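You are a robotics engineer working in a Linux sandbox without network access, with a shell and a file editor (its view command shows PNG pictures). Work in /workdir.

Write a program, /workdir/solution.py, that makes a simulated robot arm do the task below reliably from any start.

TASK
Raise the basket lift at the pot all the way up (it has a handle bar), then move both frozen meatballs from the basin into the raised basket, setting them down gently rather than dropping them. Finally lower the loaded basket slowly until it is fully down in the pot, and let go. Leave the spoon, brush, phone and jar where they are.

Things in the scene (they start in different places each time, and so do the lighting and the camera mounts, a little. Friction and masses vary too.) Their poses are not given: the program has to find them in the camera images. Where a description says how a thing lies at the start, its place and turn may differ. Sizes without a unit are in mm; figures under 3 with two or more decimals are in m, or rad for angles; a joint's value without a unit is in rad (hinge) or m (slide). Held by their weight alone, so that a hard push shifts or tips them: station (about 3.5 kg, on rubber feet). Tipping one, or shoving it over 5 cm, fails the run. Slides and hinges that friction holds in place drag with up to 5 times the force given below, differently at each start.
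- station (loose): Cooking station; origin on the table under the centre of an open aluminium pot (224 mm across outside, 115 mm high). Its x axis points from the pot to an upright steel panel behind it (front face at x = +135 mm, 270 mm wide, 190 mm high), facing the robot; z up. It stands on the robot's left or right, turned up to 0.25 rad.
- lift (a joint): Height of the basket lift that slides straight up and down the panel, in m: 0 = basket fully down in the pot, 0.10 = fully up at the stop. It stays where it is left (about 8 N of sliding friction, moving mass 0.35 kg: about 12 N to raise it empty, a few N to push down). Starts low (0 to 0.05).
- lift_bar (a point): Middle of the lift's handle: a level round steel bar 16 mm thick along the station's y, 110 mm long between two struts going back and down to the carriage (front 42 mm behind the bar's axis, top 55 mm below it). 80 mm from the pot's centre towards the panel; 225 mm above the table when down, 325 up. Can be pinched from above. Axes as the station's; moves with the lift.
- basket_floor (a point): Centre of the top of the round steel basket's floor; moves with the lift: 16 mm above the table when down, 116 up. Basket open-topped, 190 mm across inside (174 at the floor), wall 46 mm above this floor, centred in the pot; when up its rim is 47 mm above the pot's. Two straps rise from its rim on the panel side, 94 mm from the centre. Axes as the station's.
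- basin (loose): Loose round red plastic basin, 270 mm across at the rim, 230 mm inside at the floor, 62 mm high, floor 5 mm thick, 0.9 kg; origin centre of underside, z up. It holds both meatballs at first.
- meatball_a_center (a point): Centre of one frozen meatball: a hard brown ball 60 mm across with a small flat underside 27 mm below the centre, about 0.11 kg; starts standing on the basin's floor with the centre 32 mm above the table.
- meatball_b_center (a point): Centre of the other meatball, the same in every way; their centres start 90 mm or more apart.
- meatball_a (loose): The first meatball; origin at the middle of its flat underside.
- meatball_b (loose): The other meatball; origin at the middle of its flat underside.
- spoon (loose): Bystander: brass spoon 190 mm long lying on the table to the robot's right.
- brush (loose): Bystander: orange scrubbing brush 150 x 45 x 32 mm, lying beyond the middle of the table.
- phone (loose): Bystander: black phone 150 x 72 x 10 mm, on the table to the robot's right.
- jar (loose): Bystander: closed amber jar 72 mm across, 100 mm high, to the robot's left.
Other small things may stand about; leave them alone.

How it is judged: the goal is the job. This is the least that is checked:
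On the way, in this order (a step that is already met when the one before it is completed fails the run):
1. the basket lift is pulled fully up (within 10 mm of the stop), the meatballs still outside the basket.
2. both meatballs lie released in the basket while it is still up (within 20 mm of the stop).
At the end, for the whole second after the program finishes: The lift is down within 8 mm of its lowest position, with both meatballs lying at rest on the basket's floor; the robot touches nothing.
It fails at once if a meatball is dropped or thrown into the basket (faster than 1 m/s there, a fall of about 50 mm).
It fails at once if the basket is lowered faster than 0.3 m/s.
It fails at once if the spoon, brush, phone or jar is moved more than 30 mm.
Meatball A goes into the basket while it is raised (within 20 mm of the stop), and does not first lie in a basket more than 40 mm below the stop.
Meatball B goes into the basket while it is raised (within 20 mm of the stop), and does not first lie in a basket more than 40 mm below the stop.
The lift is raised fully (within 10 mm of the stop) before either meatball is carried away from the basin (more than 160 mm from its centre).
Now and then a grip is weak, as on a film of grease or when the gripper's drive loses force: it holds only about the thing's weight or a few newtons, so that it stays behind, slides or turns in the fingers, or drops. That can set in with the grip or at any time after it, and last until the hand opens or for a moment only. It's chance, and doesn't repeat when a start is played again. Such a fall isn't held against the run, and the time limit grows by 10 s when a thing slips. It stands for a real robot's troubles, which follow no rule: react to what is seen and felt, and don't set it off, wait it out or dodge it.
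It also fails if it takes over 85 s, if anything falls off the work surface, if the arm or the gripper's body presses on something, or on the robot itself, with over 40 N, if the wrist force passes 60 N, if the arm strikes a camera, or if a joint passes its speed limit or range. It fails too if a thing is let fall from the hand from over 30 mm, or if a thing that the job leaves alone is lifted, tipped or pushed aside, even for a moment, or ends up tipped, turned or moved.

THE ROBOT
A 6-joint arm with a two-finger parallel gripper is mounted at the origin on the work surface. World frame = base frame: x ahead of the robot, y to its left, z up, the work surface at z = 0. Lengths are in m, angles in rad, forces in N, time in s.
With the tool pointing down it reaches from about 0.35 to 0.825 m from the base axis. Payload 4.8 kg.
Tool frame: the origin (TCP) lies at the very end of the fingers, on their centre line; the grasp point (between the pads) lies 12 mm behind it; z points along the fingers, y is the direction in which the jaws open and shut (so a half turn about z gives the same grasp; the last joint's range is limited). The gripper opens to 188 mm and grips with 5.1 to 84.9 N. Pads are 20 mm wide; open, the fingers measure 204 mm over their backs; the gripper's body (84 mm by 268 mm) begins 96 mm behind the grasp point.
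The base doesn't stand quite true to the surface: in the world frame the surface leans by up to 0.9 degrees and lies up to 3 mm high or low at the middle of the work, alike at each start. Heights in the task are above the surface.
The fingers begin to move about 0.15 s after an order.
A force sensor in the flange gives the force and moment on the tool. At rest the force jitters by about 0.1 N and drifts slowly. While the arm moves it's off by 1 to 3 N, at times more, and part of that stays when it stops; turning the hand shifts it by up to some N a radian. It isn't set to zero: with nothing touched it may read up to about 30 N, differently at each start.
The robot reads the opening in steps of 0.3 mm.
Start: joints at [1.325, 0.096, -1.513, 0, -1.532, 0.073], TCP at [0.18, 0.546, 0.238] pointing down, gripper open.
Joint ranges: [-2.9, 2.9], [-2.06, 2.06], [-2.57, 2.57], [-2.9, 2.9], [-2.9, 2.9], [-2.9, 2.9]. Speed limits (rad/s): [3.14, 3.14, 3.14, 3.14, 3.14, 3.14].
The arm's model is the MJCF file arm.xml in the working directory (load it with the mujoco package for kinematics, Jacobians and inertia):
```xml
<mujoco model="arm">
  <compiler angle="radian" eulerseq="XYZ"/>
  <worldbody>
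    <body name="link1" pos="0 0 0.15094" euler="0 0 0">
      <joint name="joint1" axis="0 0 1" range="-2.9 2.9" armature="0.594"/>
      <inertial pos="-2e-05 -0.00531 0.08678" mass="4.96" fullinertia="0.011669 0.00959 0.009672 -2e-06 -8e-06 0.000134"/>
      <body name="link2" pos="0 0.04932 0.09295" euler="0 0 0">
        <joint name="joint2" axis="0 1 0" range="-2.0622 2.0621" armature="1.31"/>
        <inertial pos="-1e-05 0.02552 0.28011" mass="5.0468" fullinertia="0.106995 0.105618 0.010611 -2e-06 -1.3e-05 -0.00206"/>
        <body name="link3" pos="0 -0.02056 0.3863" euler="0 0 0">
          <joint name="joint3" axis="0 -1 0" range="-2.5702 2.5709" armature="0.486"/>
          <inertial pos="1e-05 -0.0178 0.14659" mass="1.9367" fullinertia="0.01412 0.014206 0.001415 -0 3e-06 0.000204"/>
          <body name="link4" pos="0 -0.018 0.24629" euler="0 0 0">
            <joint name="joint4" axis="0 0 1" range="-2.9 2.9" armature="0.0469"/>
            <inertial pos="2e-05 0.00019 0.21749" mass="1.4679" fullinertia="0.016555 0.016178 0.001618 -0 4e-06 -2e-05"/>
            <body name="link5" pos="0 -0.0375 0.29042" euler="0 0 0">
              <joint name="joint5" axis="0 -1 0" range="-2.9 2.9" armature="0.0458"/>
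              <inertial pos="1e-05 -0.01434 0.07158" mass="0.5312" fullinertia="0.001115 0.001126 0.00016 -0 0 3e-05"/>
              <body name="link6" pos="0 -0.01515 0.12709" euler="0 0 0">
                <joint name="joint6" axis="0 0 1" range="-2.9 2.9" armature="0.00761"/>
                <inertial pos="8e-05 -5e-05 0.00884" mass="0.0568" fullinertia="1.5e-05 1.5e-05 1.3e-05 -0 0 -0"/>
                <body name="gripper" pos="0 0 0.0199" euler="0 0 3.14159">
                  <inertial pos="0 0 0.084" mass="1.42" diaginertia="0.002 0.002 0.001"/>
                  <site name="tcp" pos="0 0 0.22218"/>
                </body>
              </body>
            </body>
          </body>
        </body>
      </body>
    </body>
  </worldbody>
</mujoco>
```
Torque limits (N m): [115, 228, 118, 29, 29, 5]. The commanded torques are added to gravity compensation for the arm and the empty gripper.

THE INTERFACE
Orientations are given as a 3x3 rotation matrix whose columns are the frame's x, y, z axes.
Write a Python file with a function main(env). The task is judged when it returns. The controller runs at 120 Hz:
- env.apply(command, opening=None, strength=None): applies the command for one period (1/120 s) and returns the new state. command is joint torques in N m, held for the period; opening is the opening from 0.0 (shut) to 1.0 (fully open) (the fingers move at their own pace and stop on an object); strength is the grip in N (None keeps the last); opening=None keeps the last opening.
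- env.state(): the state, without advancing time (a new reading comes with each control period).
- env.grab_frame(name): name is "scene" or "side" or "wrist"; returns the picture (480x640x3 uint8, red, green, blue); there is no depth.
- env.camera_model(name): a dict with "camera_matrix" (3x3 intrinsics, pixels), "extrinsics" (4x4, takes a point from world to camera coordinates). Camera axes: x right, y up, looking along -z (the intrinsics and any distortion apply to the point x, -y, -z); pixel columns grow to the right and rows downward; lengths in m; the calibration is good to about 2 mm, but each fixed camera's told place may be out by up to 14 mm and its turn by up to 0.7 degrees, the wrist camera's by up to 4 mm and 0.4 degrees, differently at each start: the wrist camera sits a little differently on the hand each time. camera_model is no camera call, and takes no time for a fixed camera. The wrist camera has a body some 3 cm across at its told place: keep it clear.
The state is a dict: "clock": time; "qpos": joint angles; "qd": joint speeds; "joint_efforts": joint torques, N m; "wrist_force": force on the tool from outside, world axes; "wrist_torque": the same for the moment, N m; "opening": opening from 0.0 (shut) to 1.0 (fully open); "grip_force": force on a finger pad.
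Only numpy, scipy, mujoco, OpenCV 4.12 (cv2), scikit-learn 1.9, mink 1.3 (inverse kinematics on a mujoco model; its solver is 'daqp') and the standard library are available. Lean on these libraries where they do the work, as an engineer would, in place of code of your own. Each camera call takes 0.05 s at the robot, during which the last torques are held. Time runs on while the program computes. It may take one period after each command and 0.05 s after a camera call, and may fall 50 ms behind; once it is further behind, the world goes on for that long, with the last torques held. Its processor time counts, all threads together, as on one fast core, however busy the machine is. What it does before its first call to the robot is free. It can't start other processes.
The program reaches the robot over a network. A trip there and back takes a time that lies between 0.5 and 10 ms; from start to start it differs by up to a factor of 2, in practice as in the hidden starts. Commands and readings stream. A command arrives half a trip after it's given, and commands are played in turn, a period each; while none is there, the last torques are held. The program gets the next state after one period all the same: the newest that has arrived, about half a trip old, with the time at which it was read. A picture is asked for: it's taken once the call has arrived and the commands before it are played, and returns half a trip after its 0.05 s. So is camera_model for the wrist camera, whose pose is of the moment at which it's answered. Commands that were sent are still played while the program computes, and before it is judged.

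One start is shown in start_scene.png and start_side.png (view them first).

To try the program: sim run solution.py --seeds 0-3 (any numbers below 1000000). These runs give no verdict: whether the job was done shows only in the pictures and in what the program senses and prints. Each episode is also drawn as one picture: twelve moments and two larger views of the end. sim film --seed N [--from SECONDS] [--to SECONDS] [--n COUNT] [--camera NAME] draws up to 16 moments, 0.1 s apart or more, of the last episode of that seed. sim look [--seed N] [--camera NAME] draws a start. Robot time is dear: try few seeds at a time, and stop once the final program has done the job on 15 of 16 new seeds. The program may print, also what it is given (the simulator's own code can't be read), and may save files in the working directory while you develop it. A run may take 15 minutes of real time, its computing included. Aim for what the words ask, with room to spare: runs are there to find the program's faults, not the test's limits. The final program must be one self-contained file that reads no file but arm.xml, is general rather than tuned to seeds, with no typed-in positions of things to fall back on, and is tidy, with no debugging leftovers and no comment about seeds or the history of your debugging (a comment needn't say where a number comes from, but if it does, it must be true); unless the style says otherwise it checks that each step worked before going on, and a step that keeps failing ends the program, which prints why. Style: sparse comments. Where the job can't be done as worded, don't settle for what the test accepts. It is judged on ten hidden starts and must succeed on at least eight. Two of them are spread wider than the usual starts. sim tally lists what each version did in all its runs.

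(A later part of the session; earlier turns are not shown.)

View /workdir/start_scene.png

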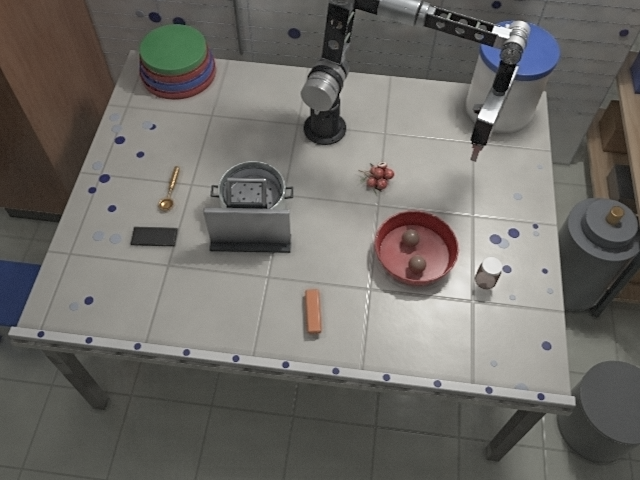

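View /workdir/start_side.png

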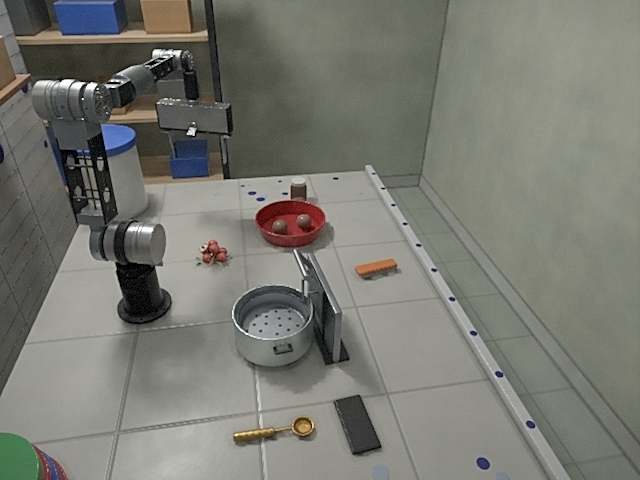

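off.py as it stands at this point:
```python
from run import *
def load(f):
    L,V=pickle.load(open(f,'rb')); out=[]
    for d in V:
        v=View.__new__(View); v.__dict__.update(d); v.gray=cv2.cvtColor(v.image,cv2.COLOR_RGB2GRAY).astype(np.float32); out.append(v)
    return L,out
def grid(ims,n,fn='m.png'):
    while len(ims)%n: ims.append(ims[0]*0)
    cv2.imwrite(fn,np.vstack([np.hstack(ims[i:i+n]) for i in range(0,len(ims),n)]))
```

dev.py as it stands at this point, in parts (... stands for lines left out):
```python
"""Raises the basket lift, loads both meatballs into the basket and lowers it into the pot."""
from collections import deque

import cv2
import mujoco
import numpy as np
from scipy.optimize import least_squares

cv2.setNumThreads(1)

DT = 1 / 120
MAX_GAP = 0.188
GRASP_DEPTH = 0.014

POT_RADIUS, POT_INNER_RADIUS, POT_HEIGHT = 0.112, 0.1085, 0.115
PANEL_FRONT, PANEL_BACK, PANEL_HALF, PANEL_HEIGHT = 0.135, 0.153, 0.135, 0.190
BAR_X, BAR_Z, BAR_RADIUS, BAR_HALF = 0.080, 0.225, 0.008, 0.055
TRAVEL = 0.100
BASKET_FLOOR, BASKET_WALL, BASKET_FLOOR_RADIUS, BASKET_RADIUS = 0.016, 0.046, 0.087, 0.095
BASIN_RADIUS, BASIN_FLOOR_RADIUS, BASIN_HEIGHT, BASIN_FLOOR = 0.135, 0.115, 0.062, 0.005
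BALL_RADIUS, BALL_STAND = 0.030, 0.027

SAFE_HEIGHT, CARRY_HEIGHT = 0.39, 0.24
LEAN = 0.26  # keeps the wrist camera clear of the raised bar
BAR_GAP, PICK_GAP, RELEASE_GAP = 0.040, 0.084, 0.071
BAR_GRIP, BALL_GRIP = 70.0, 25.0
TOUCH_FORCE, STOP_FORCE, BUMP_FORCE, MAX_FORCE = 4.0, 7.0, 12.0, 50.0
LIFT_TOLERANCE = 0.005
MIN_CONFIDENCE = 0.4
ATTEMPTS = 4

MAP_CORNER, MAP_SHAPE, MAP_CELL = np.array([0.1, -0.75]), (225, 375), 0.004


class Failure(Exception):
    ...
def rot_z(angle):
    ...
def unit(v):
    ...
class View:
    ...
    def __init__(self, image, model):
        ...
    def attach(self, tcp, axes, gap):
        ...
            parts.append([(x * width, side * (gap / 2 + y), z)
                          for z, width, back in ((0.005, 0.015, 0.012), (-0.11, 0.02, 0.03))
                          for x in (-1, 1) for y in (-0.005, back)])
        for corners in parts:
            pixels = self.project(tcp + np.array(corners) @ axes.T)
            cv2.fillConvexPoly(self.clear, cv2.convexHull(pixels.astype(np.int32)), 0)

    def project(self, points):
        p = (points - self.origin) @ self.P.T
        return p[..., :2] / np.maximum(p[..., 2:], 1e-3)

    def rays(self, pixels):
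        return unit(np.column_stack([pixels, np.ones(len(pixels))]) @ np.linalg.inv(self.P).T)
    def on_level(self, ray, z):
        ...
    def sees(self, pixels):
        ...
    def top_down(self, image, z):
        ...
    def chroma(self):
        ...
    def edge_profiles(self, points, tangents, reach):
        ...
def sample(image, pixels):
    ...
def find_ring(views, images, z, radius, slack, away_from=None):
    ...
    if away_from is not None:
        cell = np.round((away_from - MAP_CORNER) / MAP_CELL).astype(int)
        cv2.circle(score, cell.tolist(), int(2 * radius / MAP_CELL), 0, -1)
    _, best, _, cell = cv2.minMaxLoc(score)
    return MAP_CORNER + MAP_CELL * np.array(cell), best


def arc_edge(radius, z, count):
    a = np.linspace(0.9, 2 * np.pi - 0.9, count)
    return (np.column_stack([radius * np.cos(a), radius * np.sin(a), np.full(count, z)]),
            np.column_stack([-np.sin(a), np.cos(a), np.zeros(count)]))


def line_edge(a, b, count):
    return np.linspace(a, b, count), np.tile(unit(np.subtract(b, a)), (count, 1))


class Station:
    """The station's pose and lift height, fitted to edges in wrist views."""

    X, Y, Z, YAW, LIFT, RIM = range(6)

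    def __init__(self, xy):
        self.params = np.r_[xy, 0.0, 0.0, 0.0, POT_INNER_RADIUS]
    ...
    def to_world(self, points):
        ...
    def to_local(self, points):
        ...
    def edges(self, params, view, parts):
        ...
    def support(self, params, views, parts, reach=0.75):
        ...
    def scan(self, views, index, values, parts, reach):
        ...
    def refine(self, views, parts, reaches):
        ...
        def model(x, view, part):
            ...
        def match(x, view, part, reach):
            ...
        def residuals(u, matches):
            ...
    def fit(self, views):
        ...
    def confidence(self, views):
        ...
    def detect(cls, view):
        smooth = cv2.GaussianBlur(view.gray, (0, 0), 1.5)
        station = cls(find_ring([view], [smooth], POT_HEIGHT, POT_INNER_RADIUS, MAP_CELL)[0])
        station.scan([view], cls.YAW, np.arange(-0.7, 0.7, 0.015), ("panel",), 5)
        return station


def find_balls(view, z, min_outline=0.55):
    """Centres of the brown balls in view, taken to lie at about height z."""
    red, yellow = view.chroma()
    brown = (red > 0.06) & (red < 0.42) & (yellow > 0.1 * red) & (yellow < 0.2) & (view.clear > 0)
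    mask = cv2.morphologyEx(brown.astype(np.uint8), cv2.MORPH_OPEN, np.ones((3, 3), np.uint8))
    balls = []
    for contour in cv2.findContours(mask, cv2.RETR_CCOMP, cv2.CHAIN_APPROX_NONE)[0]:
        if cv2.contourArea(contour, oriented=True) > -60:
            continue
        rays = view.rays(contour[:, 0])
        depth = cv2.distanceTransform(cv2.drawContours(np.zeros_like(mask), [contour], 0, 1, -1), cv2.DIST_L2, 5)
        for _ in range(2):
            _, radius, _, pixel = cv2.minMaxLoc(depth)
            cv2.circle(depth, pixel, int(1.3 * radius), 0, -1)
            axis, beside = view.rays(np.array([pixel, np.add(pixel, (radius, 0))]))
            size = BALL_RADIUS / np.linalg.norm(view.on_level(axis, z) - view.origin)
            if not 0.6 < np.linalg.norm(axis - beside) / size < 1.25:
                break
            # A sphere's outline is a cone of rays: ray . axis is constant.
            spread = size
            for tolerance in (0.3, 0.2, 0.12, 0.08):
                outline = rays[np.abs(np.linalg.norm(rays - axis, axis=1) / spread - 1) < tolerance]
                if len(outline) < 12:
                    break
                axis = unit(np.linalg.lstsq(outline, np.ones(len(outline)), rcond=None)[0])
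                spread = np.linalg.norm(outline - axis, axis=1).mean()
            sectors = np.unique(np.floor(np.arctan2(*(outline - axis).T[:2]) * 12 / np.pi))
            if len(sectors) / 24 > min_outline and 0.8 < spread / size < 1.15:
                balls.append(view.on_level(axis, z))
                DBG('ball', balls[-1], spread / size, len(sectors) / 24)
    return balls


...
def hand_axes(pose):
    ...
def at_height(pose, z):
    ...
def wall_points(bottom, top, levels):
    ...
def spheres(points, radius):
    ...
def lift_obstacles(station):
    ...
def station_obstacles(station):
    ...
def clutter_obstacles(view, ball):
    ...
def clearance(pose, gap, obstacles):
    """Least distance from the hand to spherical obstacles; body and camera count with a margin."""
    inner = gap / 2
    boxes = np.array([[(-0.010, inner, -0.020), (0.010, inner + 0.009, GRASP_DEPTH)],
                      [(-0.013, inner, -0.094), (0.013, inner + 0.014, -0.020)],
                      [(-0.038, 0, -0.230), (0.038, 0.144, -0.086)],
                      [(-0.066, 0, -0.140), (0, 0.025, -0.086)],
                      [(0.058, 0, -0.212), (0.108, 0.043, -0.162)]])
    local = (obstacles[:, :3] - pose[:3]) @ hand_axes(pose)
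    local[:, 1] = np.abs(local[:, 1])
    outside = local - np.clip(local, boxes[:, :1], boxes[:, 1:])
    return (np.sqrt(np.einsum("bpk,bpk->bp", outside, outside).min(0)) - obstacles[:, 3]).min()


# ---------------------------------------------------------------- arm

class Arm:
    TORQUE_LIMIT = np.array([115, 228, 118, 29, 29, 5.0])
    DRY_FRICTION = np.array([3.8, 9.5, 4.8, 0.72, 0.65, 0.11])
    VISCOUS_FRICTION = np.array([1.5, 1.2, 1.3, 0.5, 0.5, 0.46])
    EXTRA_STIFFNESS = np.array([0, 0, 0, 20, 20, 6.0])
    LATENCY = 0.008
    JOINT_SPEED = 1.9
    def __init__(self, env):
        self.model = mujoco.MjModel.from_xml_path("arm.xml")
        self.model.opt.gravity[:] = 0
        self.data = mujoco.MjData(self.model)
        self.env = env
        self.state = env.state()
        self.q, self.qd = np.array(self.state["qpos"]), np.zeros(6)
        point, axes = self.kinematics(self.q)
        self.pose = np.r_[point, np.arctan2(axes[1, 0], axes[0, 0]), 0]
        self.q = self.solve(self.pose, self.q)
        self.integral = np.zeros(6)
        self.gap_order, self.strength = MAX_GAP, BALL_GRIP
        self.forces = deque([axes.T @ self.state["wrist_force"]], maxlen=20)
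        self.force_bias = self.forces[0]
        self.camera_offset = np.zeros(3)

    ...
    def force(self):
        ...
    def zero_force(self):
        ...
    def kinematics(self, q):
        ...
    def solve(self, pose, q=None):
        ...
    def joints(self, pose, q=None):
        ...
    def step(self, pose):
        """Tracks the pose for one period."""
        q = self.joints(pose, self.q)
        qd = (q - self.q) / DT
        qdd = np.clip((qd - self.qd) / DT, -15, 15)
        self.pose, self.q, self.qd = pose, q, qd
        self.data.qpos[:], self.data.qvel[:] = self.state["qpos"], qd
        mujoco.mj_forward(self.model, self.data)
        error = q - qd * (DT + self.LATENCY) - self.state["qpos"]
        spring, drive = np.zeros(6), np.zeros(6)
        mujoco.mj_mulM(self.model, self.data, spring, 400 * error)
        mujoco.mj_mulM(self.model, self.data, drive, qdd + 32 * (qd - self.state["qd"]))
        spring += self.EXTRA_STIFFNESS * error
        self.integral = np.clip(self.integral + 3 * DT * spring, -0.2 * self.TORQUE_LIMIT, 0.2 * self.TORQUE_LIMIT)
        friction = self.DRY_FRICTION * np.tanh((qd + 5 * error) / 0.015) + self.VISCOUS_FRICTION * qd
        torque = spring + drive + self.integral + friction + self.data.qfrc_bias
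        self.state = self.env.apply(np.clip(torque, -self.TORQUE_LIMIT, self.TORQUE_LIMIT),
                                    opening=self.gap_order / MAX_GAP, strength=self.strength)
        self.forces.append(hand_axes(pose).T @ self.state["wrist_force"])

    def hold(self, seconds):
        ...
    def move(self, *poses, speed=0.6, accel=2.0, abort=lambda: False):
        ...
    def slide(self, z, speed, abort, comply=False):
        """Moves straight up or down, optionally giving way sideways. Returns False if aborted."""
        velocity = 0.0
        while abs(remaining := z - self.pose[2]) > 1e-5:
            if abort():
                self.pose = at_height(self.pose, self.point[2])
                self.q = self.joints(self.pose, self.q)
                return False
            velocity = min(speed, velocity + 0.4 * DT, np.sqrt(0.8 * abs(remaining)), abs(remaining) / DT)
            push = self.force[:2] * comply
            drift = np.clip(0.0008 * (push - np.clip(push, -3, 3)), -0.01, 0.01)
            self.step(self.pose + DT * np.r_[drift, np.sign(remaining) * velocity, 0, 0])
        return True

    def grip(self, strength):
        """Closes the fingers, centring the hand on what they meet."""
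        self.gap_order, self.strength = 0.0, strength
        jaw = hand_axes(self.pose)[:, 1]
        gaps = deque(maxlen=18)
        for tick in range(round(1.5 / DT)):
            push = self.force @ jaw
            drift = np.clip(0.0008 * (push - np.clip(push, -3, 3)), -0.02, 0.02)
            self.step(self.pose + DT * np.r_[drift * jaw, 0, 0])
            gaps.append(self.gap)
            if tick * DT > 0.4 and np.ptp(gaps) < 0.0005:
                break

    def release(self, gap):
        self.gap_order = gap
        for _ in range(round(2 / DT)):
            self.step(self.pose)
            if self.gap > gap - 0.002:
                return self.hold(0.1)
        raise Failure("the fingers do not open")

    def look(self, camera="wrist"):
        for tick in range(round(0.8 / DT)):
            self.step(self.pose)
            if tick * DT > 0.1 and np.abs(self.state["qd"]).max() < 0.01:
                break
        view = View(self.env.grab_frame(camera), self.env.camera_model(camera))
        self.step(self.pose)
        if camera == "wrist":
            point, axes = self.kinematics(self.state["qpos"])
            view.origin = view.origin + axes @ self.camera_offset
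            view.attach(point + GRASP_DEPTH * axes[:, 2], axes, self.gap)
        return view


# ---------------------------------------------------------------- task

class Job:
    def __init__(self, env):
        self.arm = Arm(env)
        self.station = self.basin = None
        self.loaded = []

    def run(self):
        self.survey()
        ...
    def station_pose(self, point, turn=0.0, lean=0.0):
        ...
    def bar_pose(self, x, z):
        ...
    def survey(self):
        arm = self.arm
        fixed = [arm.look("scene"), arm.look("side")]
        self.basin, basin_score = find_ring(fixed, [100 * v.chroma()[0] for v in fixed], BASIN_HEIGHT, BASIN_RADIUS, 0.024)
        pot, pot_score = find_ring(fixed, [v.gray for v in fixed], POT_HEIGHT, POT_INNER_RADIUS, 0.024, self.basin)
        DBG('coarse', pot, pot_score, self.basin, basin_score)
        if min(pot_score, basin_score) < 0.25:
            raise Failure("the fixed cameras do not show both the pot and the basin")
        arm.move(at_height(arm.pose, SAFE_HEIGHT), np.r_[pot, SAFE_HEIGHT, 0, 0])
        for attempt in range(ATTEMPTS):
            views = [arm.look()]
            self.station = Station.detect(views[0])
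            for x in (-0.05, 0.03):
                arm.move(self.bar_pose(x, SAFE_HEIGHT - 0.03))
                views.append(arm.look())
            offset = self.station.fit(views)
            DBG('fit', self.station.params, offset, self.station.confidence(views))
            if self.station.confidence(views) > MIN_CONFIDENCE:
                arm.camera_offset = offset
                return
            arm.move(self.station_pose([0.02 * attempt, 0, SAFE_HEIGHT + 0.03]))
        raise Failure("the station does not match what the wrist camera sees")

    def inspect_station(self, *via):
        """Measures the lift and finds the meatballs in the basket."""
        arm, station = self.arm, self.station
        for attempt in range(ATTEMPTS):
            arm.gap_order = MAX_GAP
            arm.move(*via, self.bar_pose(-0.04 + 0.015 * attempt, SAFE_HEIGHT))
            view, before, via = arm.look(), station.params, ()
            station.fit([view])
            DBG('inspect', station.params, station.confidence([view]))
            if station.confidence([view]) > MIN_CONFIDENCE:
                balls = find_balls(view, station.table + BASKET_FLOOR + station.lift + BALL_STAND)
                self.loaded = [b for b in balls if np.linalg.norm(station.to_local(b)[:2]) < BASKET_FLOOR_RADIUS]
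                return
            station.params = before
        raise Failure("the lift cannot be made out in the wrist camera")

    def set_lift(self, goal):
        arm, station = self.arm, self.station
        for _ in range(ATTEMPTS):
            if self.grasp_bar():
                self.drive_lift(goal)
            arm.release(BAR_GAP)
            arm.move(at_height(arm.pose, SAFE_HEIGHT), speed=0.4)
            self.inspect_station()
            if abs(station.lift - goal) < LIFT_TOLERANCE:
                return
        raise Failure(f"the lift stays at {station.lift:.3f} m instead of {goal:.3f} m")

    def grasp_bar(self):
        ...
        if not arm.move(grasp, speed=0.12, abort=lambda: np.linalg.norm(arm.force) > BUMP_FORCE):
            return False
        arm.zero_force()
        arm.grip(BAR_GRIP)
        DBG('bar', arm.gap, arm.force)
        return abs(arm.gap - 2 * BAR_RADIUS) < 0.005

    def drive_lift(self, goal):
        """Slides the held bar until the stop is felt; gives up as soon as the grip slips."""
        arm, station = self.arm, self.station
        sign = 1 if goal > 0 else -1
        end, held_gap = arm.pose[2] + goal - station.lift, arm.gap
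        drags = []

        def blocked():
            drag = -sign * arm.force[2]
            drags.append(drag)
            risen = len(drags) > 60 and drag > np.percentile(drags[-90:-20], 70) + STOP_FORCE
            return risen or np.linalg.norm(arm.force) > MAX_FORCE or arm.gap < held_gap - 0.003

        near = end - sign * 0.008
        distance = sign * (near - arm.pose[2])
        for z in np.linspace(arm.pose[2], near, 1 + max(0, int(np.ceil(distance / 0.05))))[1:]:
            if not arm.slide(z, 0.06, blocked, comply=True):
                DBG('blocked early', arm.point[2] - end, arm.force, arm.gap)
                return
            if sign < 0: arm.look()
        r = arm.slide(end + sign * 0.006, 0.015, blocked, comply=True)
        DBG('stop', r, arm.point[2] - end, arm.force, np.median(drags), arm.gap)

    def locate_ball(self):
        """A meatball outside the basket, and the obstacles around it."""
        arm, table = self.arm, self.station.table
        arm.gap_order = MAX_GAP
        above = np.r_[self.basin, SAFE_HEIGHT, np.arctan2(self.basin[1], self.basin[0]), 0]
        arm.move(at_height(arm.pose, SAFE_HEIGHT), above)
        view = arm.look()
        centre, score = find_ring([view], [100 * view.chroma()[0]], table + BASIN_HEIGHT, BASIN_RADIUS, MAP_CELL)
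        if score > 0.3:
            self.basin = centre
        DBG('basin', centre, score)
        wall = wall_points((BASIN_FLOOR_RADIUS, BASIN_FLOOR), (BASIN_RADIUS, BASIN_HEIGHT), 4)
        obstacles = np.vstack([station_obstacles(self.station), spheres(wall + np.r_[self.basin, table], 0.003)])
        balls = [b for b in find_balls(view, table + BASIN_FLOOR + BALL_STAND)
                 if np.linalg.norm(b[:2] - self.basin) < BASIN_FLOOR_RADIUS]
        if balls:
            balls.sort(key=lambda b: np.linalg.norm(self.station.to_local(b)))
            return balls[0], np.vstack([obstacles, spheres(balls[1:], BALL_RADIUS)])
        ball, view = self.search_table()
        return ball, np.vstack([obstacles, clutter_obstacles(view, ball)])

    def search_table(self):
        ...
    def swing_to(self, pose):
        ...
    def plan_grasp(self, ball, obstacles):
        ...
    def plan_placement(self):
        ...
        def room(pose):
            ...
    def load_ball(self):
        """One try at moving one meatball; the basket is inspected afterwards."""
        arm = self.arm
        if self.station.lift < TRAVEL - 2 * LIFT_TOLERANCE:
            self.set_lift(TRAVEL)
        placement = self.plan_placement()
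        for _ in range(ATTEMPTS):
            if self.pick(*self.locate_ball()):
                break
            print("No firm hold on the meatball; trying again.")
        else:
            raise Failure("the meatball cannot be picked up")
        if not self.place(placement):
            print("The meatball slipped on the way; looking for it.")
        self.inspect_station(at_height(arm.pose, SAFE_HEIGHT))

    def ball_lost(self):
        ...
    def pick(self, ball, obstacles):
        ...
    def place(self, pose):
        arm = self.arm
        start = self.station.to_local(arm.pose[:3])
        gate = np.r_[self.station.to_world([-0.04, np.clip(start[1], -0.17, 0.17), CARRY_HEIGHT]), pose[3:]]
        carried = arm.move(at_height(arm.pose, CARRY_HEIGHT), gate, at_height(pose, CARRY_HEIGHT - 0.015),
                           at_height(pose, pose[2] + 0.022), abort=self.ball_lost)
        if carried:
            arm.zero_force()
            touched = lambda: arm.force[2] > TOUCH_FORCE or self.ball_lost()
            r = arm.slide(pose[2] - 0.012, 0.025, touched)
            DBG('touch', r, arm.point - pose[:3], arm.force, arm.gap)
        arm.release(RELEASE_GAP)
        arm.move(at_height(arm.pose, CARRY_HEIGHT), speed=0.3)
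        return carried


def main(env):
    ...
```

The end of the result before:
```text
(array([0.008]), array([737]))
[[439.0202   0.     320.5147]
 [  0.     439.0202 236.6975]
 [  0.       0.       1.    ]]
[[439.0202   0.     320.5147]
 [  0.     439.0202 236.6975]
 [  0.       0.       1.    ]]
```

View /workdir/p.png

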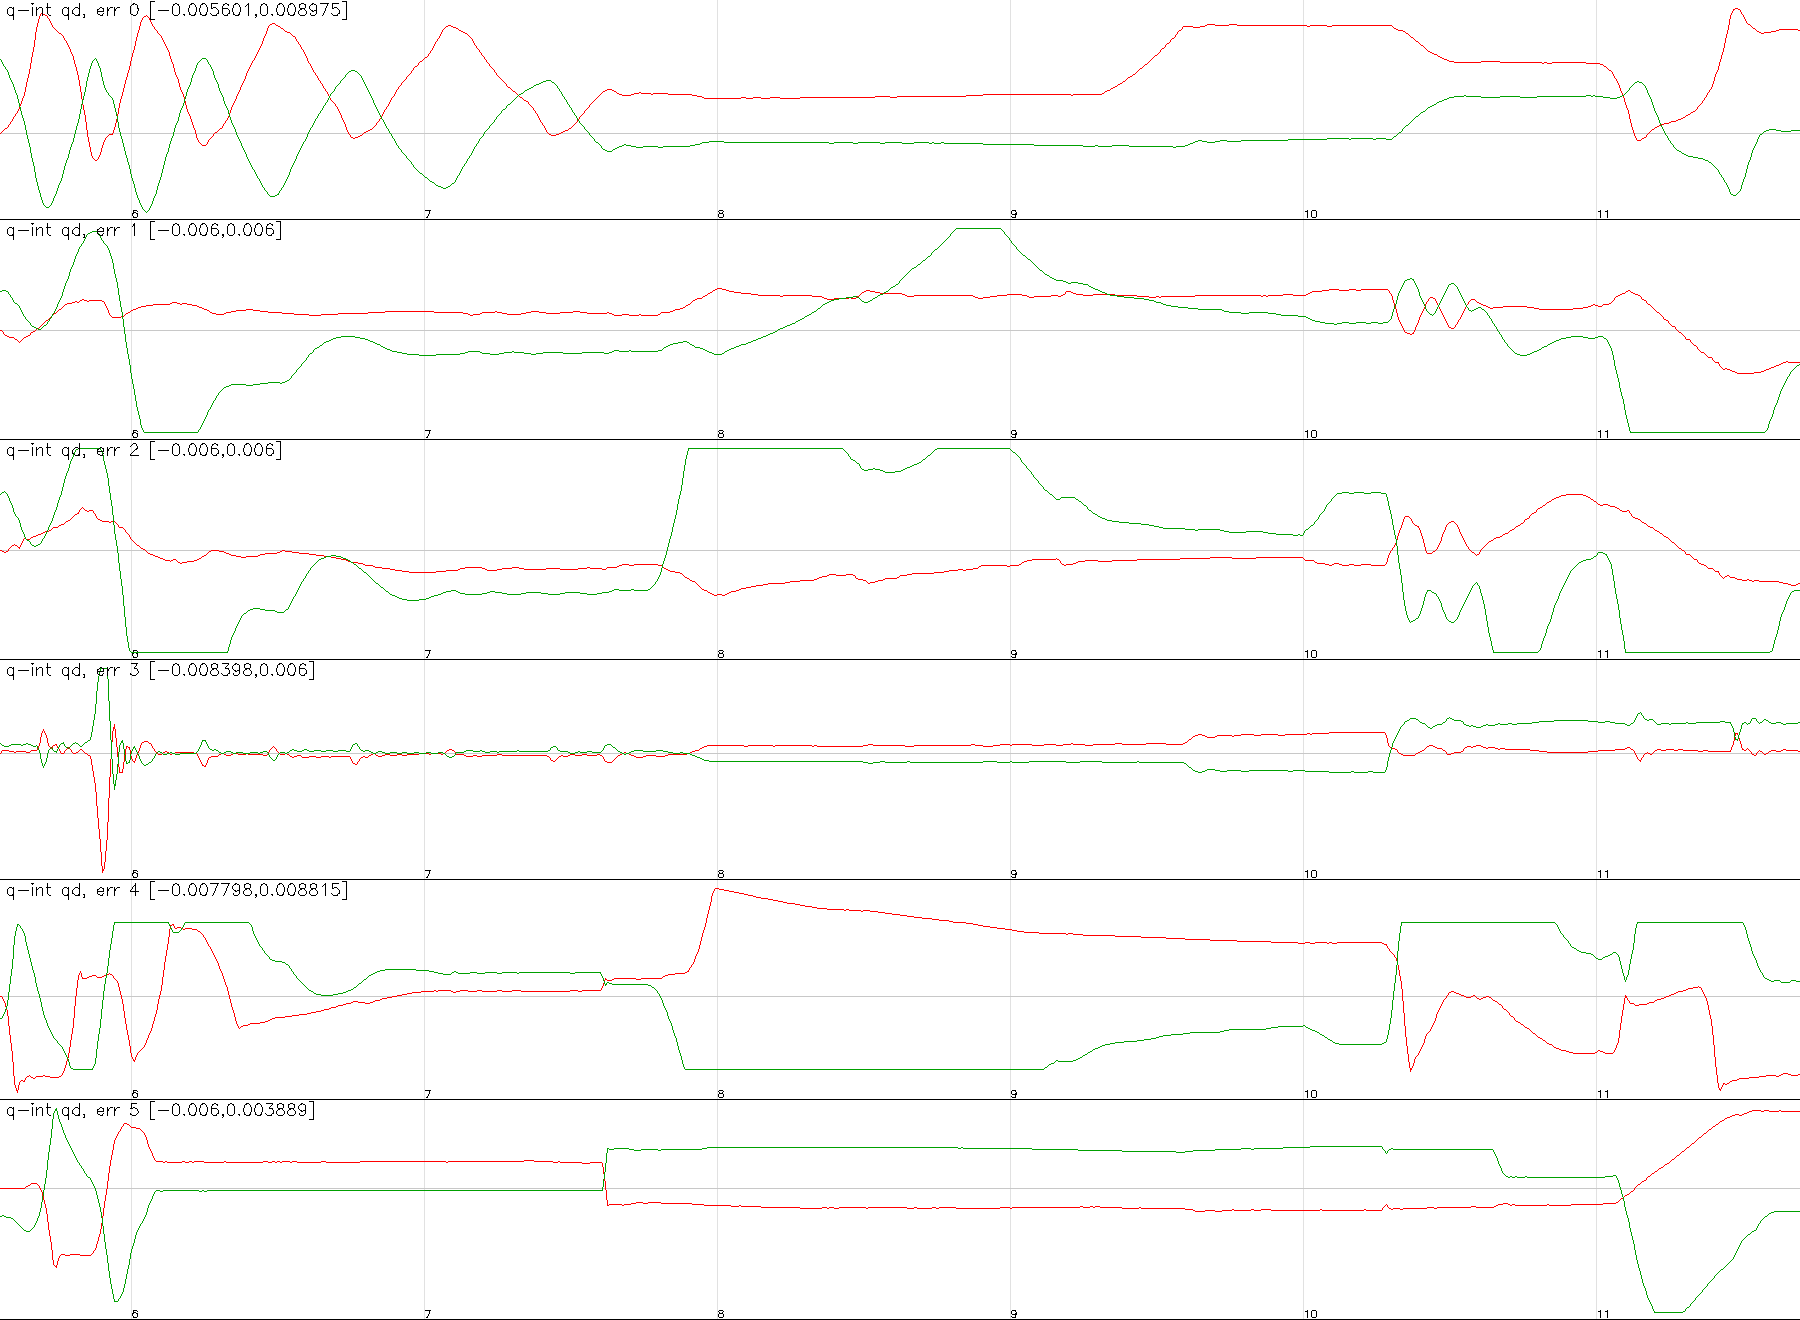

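```bash
cd /workdir; python - <<'E'
s=open('dev.py').read()
a=s.index("class Station:"); b=s.index("def find_balls")
s=s[:a]+'''def find_spots(view):
    """Pixels of small dark round spots, such as the holes in the basket's floor."""
    gray = cv2.GaussianBlur(view.gray, (0, 0), 1.0)
    dark = gray < 0.78 * cv2.morphologyEx(gray, cv2.MORPH_CLOSE, np.ones((17, 17), np.uint8))
    spots = []
    for contour in cv2.findContours(dark * view.clear, cv2.RETR_LIST, cv2.CHAIN_APPROX_NONE)[0]:
        area = -cv2.contourArea(contour, oriented=True)
        if 12 < area < 200 and area > 0.68 * np.pi * cv2.minEnclosingCircle(contour)[1] ** 2:
            m = cv2.moments(contour)
            spots.append((m["m10"] / m["m00"], m["m01"] / m["m00"]))
    return KDTree(spots or [(-1e3, -1e3)])


class Station:
    """The station's pose and lift height. Found from its edges, then followed by the basket's holes."""

    X, Y, Z, YAW, PITCH, ROLL, LIFT, RIM = range(8)

    def __init__(self, params):
        self.params = params
        self.holes = None

    @classmethod
    def detect(cls, view):
        smooth = cv2.GaussianBlur(view.gray, (0, 0), 1.5)
        xy, _ = find_ring([view], [smooth], POT_HEIGHT, POT_INNER_RADIUS, MAP_CELL)
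        return max((cls(np.r_[xy, 0, yaw, 0, 0, 0, POT_INNER_RADIUS]) for yaw in np.arange(-0.7, 0.7, 0.015)),
                   key=lambda station: station.support([view], "panel", 5))

    yaw = property(lambda self: self.params[self.YAW])
    lift = property(lambda self: self.params[self.LIFT])
    table = property(lambda self: self.params[self.Z])

    @property
    def axes(self):
        return rot_z(self.yaw) @ cv2.Rodrigues(np.array([self.params[self.ROLL], self.params[self.PITCH], 0]))[0]

    def to_world(self, points):
        return np.asarray(points) @ self.axes.T + self.params[:3]

    def to_local(self, points):
        return (points - self.params[:3]) @ self.axes

    def changed(self, indices, values):
        params = self.params.copy()
        params[indices] = values
        return Station(params)

    def on_floor(self, view, pixels):
        """Where the pixels lie on the basket's floor, in the station's x and y."""
        origin, rays = self.to_local(view.origin), view.rays(pixels) @ self.axes
        return origin[:2] + rays[:, :2] * (BASKET_FLOOR + self.lift - origin[2]) / rays[:, 2:]

    def edges(self, view, part):
        if part == "pot":
            points, tangents = RIM_EDGE
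            points = points * self.params[self.RIM] + [0, 0, POT_HEIGHT]
        elif part == "panel":
            points, tangents = PANEL_EDGES
        else:
            middle = np.array([BAR_X, 0, BAR_Z + self.lift])
            sight = middle - self.to_local(view.origin)
            outline = BAR_RADIUS * unit(np.array([sight[2], 0, -sight[0]]))
            points = middle + np.vstack([BAR_AXIS[0] - outline, BAR_AXIS[0] + outline])
            tangents = np.vstack([BAR_AXIS[1]] * 2)
        axes = self.axes
        return points @ axes.T + self.params[:3], tangents @ axes.T

    def support(self, views, part, reach=0.75):
        """How well the pictures bear out a part's edges, from 0 to 1."""
        total = seen = 0
        for view in views:
            pixels, _, _, slope = view.edge_profiles(*self.edges(view, part), reach)
            total += np.tanh(np.abs(slope).max(1) / 20).sum()
            seen += view.sees(pixels).sum()
        return total / (seen + 3)

    def match_edges(self, view, part, reach):
        pixels, normals, offsets, slope = view.edge_profiles(*self.edges(view, part), reach)
        # The pot's inner wall is darker than its rim.
        strength = (slope if part == "pot" else np.abs(slope)) * np.exp(-0.5 * (offsets / reach) ** 2)
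        return pixels + normals * offsets[strength.argmax(1), None], normals * (strength.max(1) > 8)[:, None]

    def match_holes(self, view, spots, holes):
        """For each hole, the distance to the nearest spot and that spot's pixel."""
        points = np.column_stack([holes, np.full(len(holes), BASKET_FLOOR + self.lift)])
        distances, nearest = spots.query(view.project(self.to_world(points)))
        return distances, spots.data[nearest]

    def shared_holes(self, views, spots):
        """The first view's spots on the floor: their mismatch and their pixels in every view."""
        holes = self.on_floor(views[0], spots[0].data)
        holes = holes[np.linalg.norm(holes, axis=1) < 0.9 * BASKET_FLOOR_RADIUS]
        distances, pixels = zip(*(self.match_holes(v, s, holes) for v, s in zip(views, spots)))
        return np.max(distances, 0), np.array(pixels)

    def fit(self, views, pause):
        """Fits the station and the error in the wrist camera's mount, which is returned."""
        spread = np.array([0.02, 0.02, 0.01, 0.1, 0.006, 0.006, 0.05, 0.002] + [0.002] * 3 + [0.003] * 3)
        prior = np.r_[self.params, np.zeros(6)]
        spots = [find_spots(view) for view in views]

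        def residuals(x):
            station, seen = Station(x[:8]), [view.remounted(x[8:]) for view in views]
            errors = [((seen[i].project(station.edges(seen[i], part)[0]) - found) * normals).sum(1)
                      for i, part, (found, normals) in matches]
            holes = np.array([station.on_floor(view, p) for view, p in zip(seen, hole_pixels)])
            return np.concatenate(errors + [2000 * (holes - holes.mean(0)).ravel()])

        mount, hole_pixels, parts = np.zeros(6), np.zeros((len(views), 0, 2)), ["pot", "panel"]
        for stage, reach in enumerate((9, 5, 3, 3, 2)):
            seen = [view.remounted(mount) for view in views]
            if stage == 3:
                self.params = max((self.changed(self.LIFT, lift) for lift in LIFT_TRIALS),
                                  key=lambda s: closeness(s.shared_holes(seen, spots)[0], 2)).params
                distances, pixels = self.shared_holes(seen, spots)
                hole_pixels, parts = pixels[:, distances < 4], parts + ["bar"]
            matches = [(i, part, self.match_edges(view, part, reach)) for i, view in enumerate(seen) for part in parts]
            self.params, mount = np.split(robust_fit(residuals, np.r_[self.params, mount], prior, spread), [8])
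            pause()
        seen = [view.remounted(mount) for view in views]
        holes = self.on_floor(seen[1], spots[1].data)
        self.holes = holes[np.linalg.norm(holes, axis=1) < 0.9 * BASKET_FLOOR_RADIUS]
        DBG('fit', self.params, mount, hole_pixels.shape[1], len(self.holes), np.array([self.support(seen, part) for part in parts]))
        if hole_pixels.shape[1] >= MIN_HOLES and min(self.support(seen, part) for part in parts) > 0.4:
            return mount
        return None

    def track(self, view):
        """Updates the station's place and the lift from the basket's holes; False if they aren't found."""
        spots = find_spots(view)

        def aligned(lift):
            trial = self.changed(self.LIFT, lift)
            shifts = (trial.on_floor(view, spots.data)[:, None] - self.holes).reshape(-1, 2)
            shifts = np.vstack([shifts[np.linalg.norm(shifts, axis=1) < 0.025], [0, 0]])
            votes = closeness(np.linalg.norm(shifts[:, None] - shifts, axis=2), 0.0015)
            trial.params[:2] = trial.to_world(np.r_[shifts[votes.argmax()], 0])[:2]
            return votes.max(), trial

        best = max(map(aligned, LIFT_TRIALS), key=lambda option: option[0])[1]
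        free = [self.X, self.Y, self.YAW, self.LIFT]
        for tolerance in (5, 1.2):
            distances, pixels = best.match_holes(view, spots, self.holes)
            good = distances < tolerance
            if good.sum() < MIN_HOLES:
                return False
            start = best.params[free]
            best = best.changed(free, robust_fit(
                lambda x: 2000 * (best.changed(free, x).on_floor(view, pixels[good]) - self.holes[good]).ravel(),
                start, start, np.array([0.02, 0.02, 0.1, 0.05])))
        self.params = best.params
        DBG('track', self.params[free], good.sum())
        return True


'''+s[b:]
a=s.index("def arc_edge"); b=s.index("def find_spots")
s=s[:a]+'''def closeness(distances, scale):
    return np.exp(-0.5 * (distances / scale) ** 2).sum(-1)


def robust_fit(residuals, start, prior, spread):
    """Reweighted least squares on residuals of about pixel size, with a Gaussian prior."""
    u = (start - prior) / spread
    for scale in (3, 1.5, 1):
        weights = 1 / np.hypot(1, residuals(prior + u * spread) / scale)
        u = u + least_squares(lambda du: np.r_[weights * residuals(prior + (u + du) * spread), u + du],
                              np.zeros(len(u)), x_scale=10, max_nfev=2).x
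    return prior + u * spread


def arc_edge(angles):
    c, s = np.cos(angles), np.sin(angles)
    return np.column_stack([c, s, 0 * c]), np.column_stack([-s, c, 0 * c])


def line_edges(z, *lines):
    """Points and tangents along level lines, each given as start, end and number of points."""
    return (np.vstack([np.linspace((*a, z), (*b, z), n) for a, b, n in lines]),
            np.vstack([np.tile(unit(np.subtract((*b, z), (*a, z))), (n, 1)) for a, b, n in lines]))


RIM_EDGE = arc_edge(np.linspace(0.9, 2 * np.pi - 0.9, 60))
PANEL_EDGES = line_edges(
    PANEL_HEIGHT, *[((x, -0.125), (x, 0.125), 24) for x in (PANEL_FRONT, PANEL_BACK)],
    *[((PANEL_FRONT + 0.005, y), (PANEL_BACK - 0.005, y), 5) for y in (-PANEL_HALF, PANEL_HALF)])
BAR_AXIS = line_edges(0, ((0, BAR_RADIUS - BAR_HALF), (0, BAR_HALF - BAR_RADIUS), 20))
LIFT_TRIALS = np.arange(-0.009, TRAVEL + 0.01, 0.003)


'''+s[b:]
s=s.replace("from scipy.optimize import least_squares\n","from scipy.optimize import least_squares\nfrom scipy.spatial import KDTree\n").replace("from collections import deque\n","from collections import deque\nfrom copy import copy\n")
s=s.replace("MIN_CONFIDENCE = 0.4","MIN_HOLES = 4")
s=s.replace('''    def project(self''','''    def remounted(self, error):
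        """This view with the camera shifted and turned on the hand."""
        view = copy(self)
        view.origin = self.origin + self.hand_axes @ error[:3]
        view.P = self.P @ cv2.Rodrigues(self.hand_axes @ error[3:])[0]
        return view

    def project(self''')
open('dev.py','w').write(s)
E
cat dev.py wrap.txt > run.py; cat > t3.py <<'E'
from off import *
import time,glob
L,V=load('data/r_77702.pkl')
t=time.time(); s=Station.detect(V[2]); print(time.time()-t); m=s.fit(V[2:5],lambda:0); print(time.time()-t); print(np.sort(np.linalg.norm(s.holes-s.holes.mean(0),axis=1)),s.holes.mean(0))
for i in (5,6,9,10,14,15,16,17,18,19):
    t=time.time(); print(i,s.track(V[i].remounted(m-[.0034,.0041,0,0,0,0])),round(time.time()-t,3))
for f in sorted(glob.glob('data/p_*')):
    out,L,_,_=pickle.load(open(f,'rb'))
    V=[]
    for (n,im,m,(p,Rr)),g in zip(out[3:6],(.188,.056,.056)):
        v=View(im,m); v.attach(p,Rr,g); V.append(v)
    s=Station.detect(V[0]); s.fit(V,lambda:0)
E
OMP_NUM_THREADS=1 python t3.py
```

```text
0.04688882827758789
0.0 fit [ 0.5759  0.2148 -0.0038  0.2077  0.0217  0.0038  0.0194  0.1081] [-0.0003  0.0057 -0.0001 -0.0008 -0.0084 -0.0144] 17 18 [0.9794 0.9153 0.7113]
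0.28305482864379883
[0.0199 0.0235 0.0327 0.0365 0.0391 0.0462 0.0465 0.0513 0.0555 0.0556 0.0617 0.0621 0.0641 0.0682 0.0697 0.0732 0.075  0.0752] [-0.0006  0.0006]
0.0 track [0.575  0.215  0.207  0.0989] 18
5 True 0.017
0.0 track [0.5738 0.2147 0.2076 0.0992] 18
6 True 0.019
0.0 track [0.575  0.2151 0.2083 0.1   ] 13
9 True 0.015
0.0 track [0.5693 0.2147 0.2013 0.0998] 13
10 True 0.015
0.0 track [0.5696 0.2138 0.2013 0.0996] 9
14 True 0.014
0.0 track [0.5693 0.2148 0.2033 0.0988] 10
15 True 0.015
0.0 track [0.5697 0.2147 0.2011 0.0523] 6
16 True 0.014
0.0 track [0.5702 0.2143 0.2007 0.0062] 5
17 True 0.014
0.0 track [ 0.5707  0.2138  0.2006 -0.0008] 9
18 True 0.014
0.0 track [ 0.5705  0.2138  0.1997 -0.0014] 9
19 True 0.013
0.0 fit [ 0.4959 -0.2999 -0.001  -0.2225  0.0212 -0.0054  0.0333  0.1081] [-0.001   0.0001 -0.0005 -0.0027 -0.0101 -0.0123] 16 18 [0.9764 0.8751 0.6728]
0.0 fit [ 0.5524  0.1971 -0.003   0.0448  0.0351  0.003   0.0355  0.1088] [ 0.0019 -0.0012 -0.0008  0.0027 -0.0003  0.0122] 17 17 [0.97   0.9079 0.6726]
0.0 fit [ 0.5753  0.2156 -0.003   0.2247  0.0198  0.0055  0.0215  0.1084] [ 0.0004  0.0056 -0.0007 -0.0052 -0.0064  0.0066] 15 15 [0.972  0.9015 0.81  ]
```

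```bash
cd /workdir; python - <<'E'
s=open('dev.py').read()
def rep(a,b):
    global s
    assert a in s,a
    s=s.replace(a,b)
def between(a,b,new):
    global s
    i=s.index(a); j=s.index(b,i); s=s[:i]+new+s[j:]
rep("0.1, 0.006, 0.006, 0.05, 0.002] + [0.002] * 3 + [0.003] * 3","0.1, 0.004, 0.004, 0.05, 0.002] + [0.002] * 3 + [0.0012] * 3")
rep("(red < 0.42) & (yellow > 0.1 * red)","(red < 0.55) & (yellow > 0.04 * red)")
rep("inner, -0.020), (0.010","inner, -0.035), (0.010"); rep("0.014, -0.020)","0.014, -0.035)")
rep("    EXTRA_STIFFNESS = np.array([0, 0, 0, 20, 20, 6.0])\n","""    EXTRA_STIFFNESS = np.array([0, 500, 400, 20, 20, 6.0])
    EXTRA_DAMPING = np.array([0, 12, 8, 0, 0, 0])
    ERROR_ASSIST = np.array([0, 5, 5, 3, 3, 5])  # joint 1 would rattle in its backlash
""")
rep("(qd + 5 * error)","(qd + self.ERROR_ASSIST * error)")
rep("        spring += self.EXTRA_STIFFNESS * error\n","        spring += self.EXTRA_STIFFNESS * error\n        drive += self.EXTRA_DAMPING * (qd - self.state[\"qd\"])\n")
rep("self.camera_offset = np.zeros(3)","self.mount_error = np.zeros(6)")
between("    def look(self","# ------",'''    def look(self, camera="wrist"):
        """Takes a picture once the arm has settled."""
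        angles = deque(maxlen=12)
        for _ in range(round(0.6 / DT)):
            self.step(self.pose)
            angles.append(self.state["qpos"])
            if len(angles) == angles.maxlen and np.ptp(angles, axis=0).max() < 0.0015:
                break
        model = self.env.camera_model(camera)
        view = View(self.env.grab_frame(camera), model)
        self.step(self.pose)
        if camera != "wrist":
            return view
        point, axes = self.kinematics(angles[-1])
        view.attach(point + GRASP_DEPTH * axes[:, 2], axes, self.gap)
        return view.remounted(self.mount_error)


''')
rep('''                self.pose = at_height(self.pose, self.point[2])
                self.q = self.joints(self.pose, self.q)
''','''                self.relax()
''')
rep("    def grip(self",'''    def relax(self):
        """Stops pushing up or down."""
        self.pose = at_height(self.pose, self.point[2])
        self.q = self.joints(self.pose, self.q)
        self.integral = np.zeros(6)

    def grip(self''')
between("            offset = self.station.fit","            arm.move(self.station_pose([0.02",'''            mount_error = self.station.fit(views, pause=lambda: arm.hold(2 * DT))
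            if mount_error is not None:
                arm.mount_error = mount_error
                return
''')
between("    def inspect_station","    def set_lift",'''    def inspect_station(self):
        """Measures the lift and finds the meatballs in the basket."""
        arm, station = self.arm, self.station
        for attempt in range(ATTEMPTS):
            # Keeps the hand's turn, and puts the fingers beside the line of sight to the basket.
            turn = np.clip(arm.pose[3] - station.yaw, -np.pi / 2, np.pi / 2)
            point = rot_z(turn) @ [-0.06, 0, SAFE_HEIGHT] + [-0.01 * attempt, 0, 0.01 * attempt]
            arm.move(at_height(arm.pose, SAFE_HEIGHT), self.station_pose(point, turn))
            view = arm.look()
            if station.track(view):
                balls = find_balls(view, station.table + BASKET_FLOOR + station.lift + BALL_STAND)
                self.loaded = [b for b in balls if np.linalg.norm(station.to_local(b)[:2]) < BASKET_FLOOR_RADIUS]
                return
        raise Failure("the basket cannot be made out in the wrist camera")

''')
rep('''            arm.release(BAR_GAP)
            arm.move(at_height(arm.pose, SAFE_HEIGHT), speed=0.4)
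''','''            arm.relax()
            arm.release(BAR_GAP)
            arm.move(at_height(arm.pose, arm.pose[2] + 0.035), speed=0.2)
''')
between("    def drive_lift","    def locate_ball",'''    def drive_lift(self, goal):
        """Slides the held bar until the stop is felt; gives up as soon as the grip slips."""
        arm, station = self.arm, self.station
        sign = 1 if goal > 0 else -1
        start_z, start_lift, held_gap = arm.point[2], station.lift, arm.gap
        drags = []

        def blocked():
            drag = -sign * arm.force[2]
            if abs(arm.point[2] - start_z) > 0.002:
                drags.append(drag)
            risen = len(drags) > 30 and drag > np.percentile(drags[-120:-20], 60) + STOP_FORCE
            return risen or np.linalg.norm(arm.force) > MAX_FORCE or arm.gap < held_gap - 0.003

        end, slip = start_z + goal - start_lift, 0.0
        near = end - sign * 0.005
        stages = max(0, int(np.ceil(sign * (near - start_z) / 0.05)))
        for z in np.linspace(start_z, near, stages + 1)[1:]:
            if not arm.slide(z, LIFT_SPEED, blocked, comply=True):
                DBG('blocked early', arm.point[2] - end, arm.force, arm.gap)
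                return
            if station.track(arm.look()):
                slip = arm.point[2] - start_z - (station.lift - start_lift)
                if abs(slip) > 0.007:
                    DBG('slip', slip)
                    return
        r = arm.slide(end + slip + sign * 0.007, 0.015, blocked, comply=True)
        DBG('stop', r, arm.point[2] - end, slip, arm.force, np.median(drags), arm.gap)

''')
rep("LIFT_TOLERANCE = 0.005","LIFT_SPEED, LIFT_TOLERANCE = 0.06, 0.005")
rep("self.inspect_station(at_height(arm.pose, SAFE_HEIGHT))","self.inspect_station()")
rep("        arm.move(at_height(arm.pose, CARRY_HEIGHT), speed=0.3)\n","        arm.move(at_height(arm.pose, arm.pose[2] + 0.035), speed=0.15)\n")
open('dev.py','w').write(s)
E
cat dev.py wrap.txt > run.py; python t3.py | grep -v True; cat > t4.py <<'E'
from off import *
import glob,time
L,V=load('data/r_77702.pkl')
for i,z in ((7,.029),(8,.029),(11,.029),(12,.029),(9,.14),(15,.14),(18,.04),(0,.03),(1,.03)): print(i); find_balls(V[i],z)
for f in sorted(glob.glob('data/p_*')):
    out=pickle.load(open(f,'rb'))[0]; print(f)
    for k in (0,1,-3,-2): print(k); find_balls(View(*out[k][1:3]),.03)
j=Job.__new__(Job); j.station=Station(np.array([0,0,0,0,0,0,.1,.108])); j.loaded=[]
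j.plan_placement()
for r in (.036,.042,.048):
  for a in (1.9,2.3,2.7,3.14):
    j.loaded=[np.array([r*np.cos(a),r*np.sin(a),.143])]; t=time.time(); print(r,a,max(clearance(np.r_[j.loaded[0],u,LEAN],RELEASE_GAP,lift_obstacles(j.station)) for u in (-.3,0,.3)).round(4),end=' '); j.plan_placement()
print(time.time()-t)
E
python t4.py
```

```text
0.03520464897155762
0.0 fit [ 0.5766  0.2146 -0.0033  0.2141  0.0123 -0.0028  0.0214  0.1083] [ 0.0031  0.0035 -0.0002  0.0012 -0.0017 -0.0038] 17 18 [0.9793 0.9148 0.7192]
0.2671327590942383
[0.0199 0.0234 0.0326 0.0364 0.0389 0.046  0.0463 0.0511 0.0553 0.0554 0.0615 0.0619 0.0639 0.0679 0.0694 0.073  0.0747 0.0749] [-0.0013  0.0013]
0.0 track [0.5764 0.2146 0.2135 0.1006] 18
0.0 track [0.5753 0.2142 0.2141 0.101 ] 18
0.0 track [0.5763 0.2147 0.2147 0.1017] 13
0.0 track [0.5706 0.2142 0.2077 0.1015] 13
0.0 track [0.5709 0.2134 0.2077 0.1014] 9
0.0 track [0.5707 0.2143 0.2097 0.1006] 10
0.0 track [0.571  0.2138 0.2068 0.054 ] 6
0.0 track [0.571  0.2137 0.2065 0.008 ] 5
0.0 track [0.5713 0.2133 0.2068 0.0013] 9
0.0 track [0.5711 0.2133 0.2061 0.0007] 9
0.0 fit [ 0.4969 -0.2998 -0.     -0.2074  0.0153 -0.0002  0.0333  0.1081] [ 0.0011 -0.0039 -0.0005  0.0032 -0.0056 -0.0022] 16 18 [0.9768 0.8608 0.7848]
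0.0 fit [ 0.5532  0.1972 -0.003   0.034   0.0313  0.0009  0.0351  0.109 ] [ 0.0013  0.     -0.001   0.002  -0.001   0.0024] 17 17 [0.97   0.9009 0.6628]
0.0 fit [ 0.576   0.2155 -0.0021  0.2145  0.0113  0.0006  0.0214  0.1083] [ 0.0028  0.0025 -0.001   0.0013 -0.0012  0.0021] 15 15 [0.9735 0.8739 0.823 ]
7
0.0 ball [ 0.5555 -0.1634  0.029 ] 0.935 1.0
0.0 ball [ 0.6243 -0.1029  0.029 ] 0.9429 1.0
8
0.0 ball [ 0.6262 -0.1047  0.029 ] 0.9582 1.0
11
0.0 ball [ 0.555  -0.1633  0.029 ] 0.9224 1.0
12
0.0 ball [ 0.5587 -0.1651  0.029 ] 0.97 1.0
9
0.0 ball [0.5464 0.2303 0.14  ] 0.9345 1.0
15
0.0 ball [0.5854 0.1678 0.14  ] 0.9446 1.0
0.0 ball [0.5412 0.2296 0.14  ] 0.9439 1.0
18
0.0 ball [0.5847 0.166  0.04  ] 0.935 1.0
0.0 ball [0.5407 0.2279 0.04  ] 0.9487 1.0
0.0 ball [0.2445 0.2051 0.04  ] 0.8761 0.625
0
0.0 ball [0.7785 0.0318 0.03  ] 1.0177 0.625
0.0 ball [0.6092 0.5402 0.03  ] 0.9903 0.625
0.0 ball [ 0.6376 -0.0977  0.03  ] 0.9158 1.0
0.0 ball [ 0.5691 -0.1573  0.03  ] 0.9307 1.0
1
0.0 ball [ 0.5592 -0.1685  0.03  ] 0.8302 0.7083
0.0 ball [ 0.6257 -0.1107  0.03  ] 0.8297 0.9167
0.0 ball [0.2007 0.1748 0.03  ] 0.8924 0.7083
data/p_508_-286.pkl
0
0.0 ball [0.8106 0.0698 0.03  ] 1.052 0.625
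0.0 ball [0.5502 0.3423 0.03  ] 0.9044 1.0
0.0 ball [0.5197 0.555  0.03  ] 1.0555 0.625
0.0 ball [0.488  0.2816 0.03  ] 0.8623 1.0
1
0.0 ball [0.5243 0.5634 0.03  ] 1.0901 0.7083
-3
0.0 ball [0.5065 0.524  0.03  ] 1.0174 0.5833
0.0 ball [0.5495 0.3252 0.03  ] 0.934 1.0
0.0 ball [0.4875 0.2635 0.03  ] 0.9368 1.0
-2
0.0 ball [0.5499 0.3247 0.03  ] 0.9418 1.0
0.0 ball [0.488  0.2629 0.03  ] 0.9498 1.0
data/p_564_178.pkl
0
0.0 ball [ 0.7754 -0.059   0.03  ] 1.0575 0.7083
0.0 ball [0.5589 0.5112 0.03  ] 1.0317 0.6667
0.0 ball [ 0.59  -0.151  0.03 ] 0.97 1.0
0.0 ball [ 0.5569 -0.2612  0.03  ] 0.9596 1.0
1
0.0 ball [ 0.5896 -0.1472  0.03  ] 0.8294 0.75
0.0 ball [0.5431 0.4804 0.03  ] 1.1345 0.8333
-3
0.0 ball [ 0.5475 -0.2589  0.03  ] 0.9727 1.0
0.0 ball [ 0.5803 -0.1479  0.03  ] 0.9749 1.0
-2
0.0 ball [ 0.5481 -0.2589  0.03  ] 0.9784 1.0
0.0 ball [ 0.5813 -0.1477  0.03  ] 0.98 1.0
data/p_588_206.pkl
0
0.0 ball [0.7785 0.0318 0.03  ] 1.0177 0.625
0.0 ball [0.6103 0.5399 0.03  ] 0.9824 0.6667
0.0 ball [ 0.6375 -0.0971  0.03  ] 0.9268 0.9583
0.0 ball [ 0.5692 -0.156   0.03  ] 0.942 1.0
1
0.0 ball [ 0.5592 -0.1685  0.03  ] 0.8302 0.7083
0.0 ball [ 0.6254 -0.1105  0.03  ] 0.832 0.875
0.0 ball [0.1994 0.1751 0.03  ] 0.8682 0.625
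0.0 ball [-0.1372  1.2314  0.03  ] 0.973 0.625
-3
0.0 ball [ 0.5543 -0.1685  0.03  ] 0.9745 1.0
0.0 ball [ 0.622  -0.1073  0.03  ] 0.9775 1.0
0.0 ball [0.7521 0.0195 0.03  ] 0.9202 0.6667
-2
0.0 ball [ 0.5544 -0.1682  0.03  ] 0.9652 1.0
0.0 ball [ 0.6231 -0.1072  0.03  ] 0.9735 1.0
0.0 placement [-0.028  -0.0313  0.143 ] 0.3 0.0107
0.036 1.9 0.0108 0.0 placement [-0.0398 -0.0303  0.143 ] 0.3 0.0054
0.036 2.3 0.0147 0.0 placement [-0.0008 -0.04    0.143 ] -0.3 0.002
0.036 2.7 0.0197 0.0 placement [-0.0048 -0.0397  0.143 ] -0.3 0.0013
0.036 3.14 0.0223 0.0 placement [ 0.004  -0.0579  0.143 ] 0.0 0.0
0.042 1.9 0.0049 0.0 placement [-0.0398 -0.0303  0.143 ] 0.3 0.0072
0.042 2.3 0.0107 0.0 placement [-0.0008 -0.04    0.143 ] -0.3 0.002
0.042 2.7 0.0161 0.0 placement [ 0.0052 -0.0397  0.143 ] 0.0 0.0041
0.042 3.14 0.0187 0.0 placement [ 0.0028 -0.0399  0.143 ] 0.0 0.0
0.048 1.9 0.0 0.0 placement [-0.0461 -0.0195  0.143 ] 0.3 0.0077
0.048 2.3 0.0054 0.0 placement [-0.0008 -0.04    0.143 ] 0.0 0.0048
0.048 2.7 0.0131 0.0 placement [ 0.0039 -0.0297  0.143 ] 0.0 0.0056
0.048 3.14 0.015 0.0 placement [0.0029 0.0399 0.143 ] 0.0 0.0039
0.025269508361816406
```

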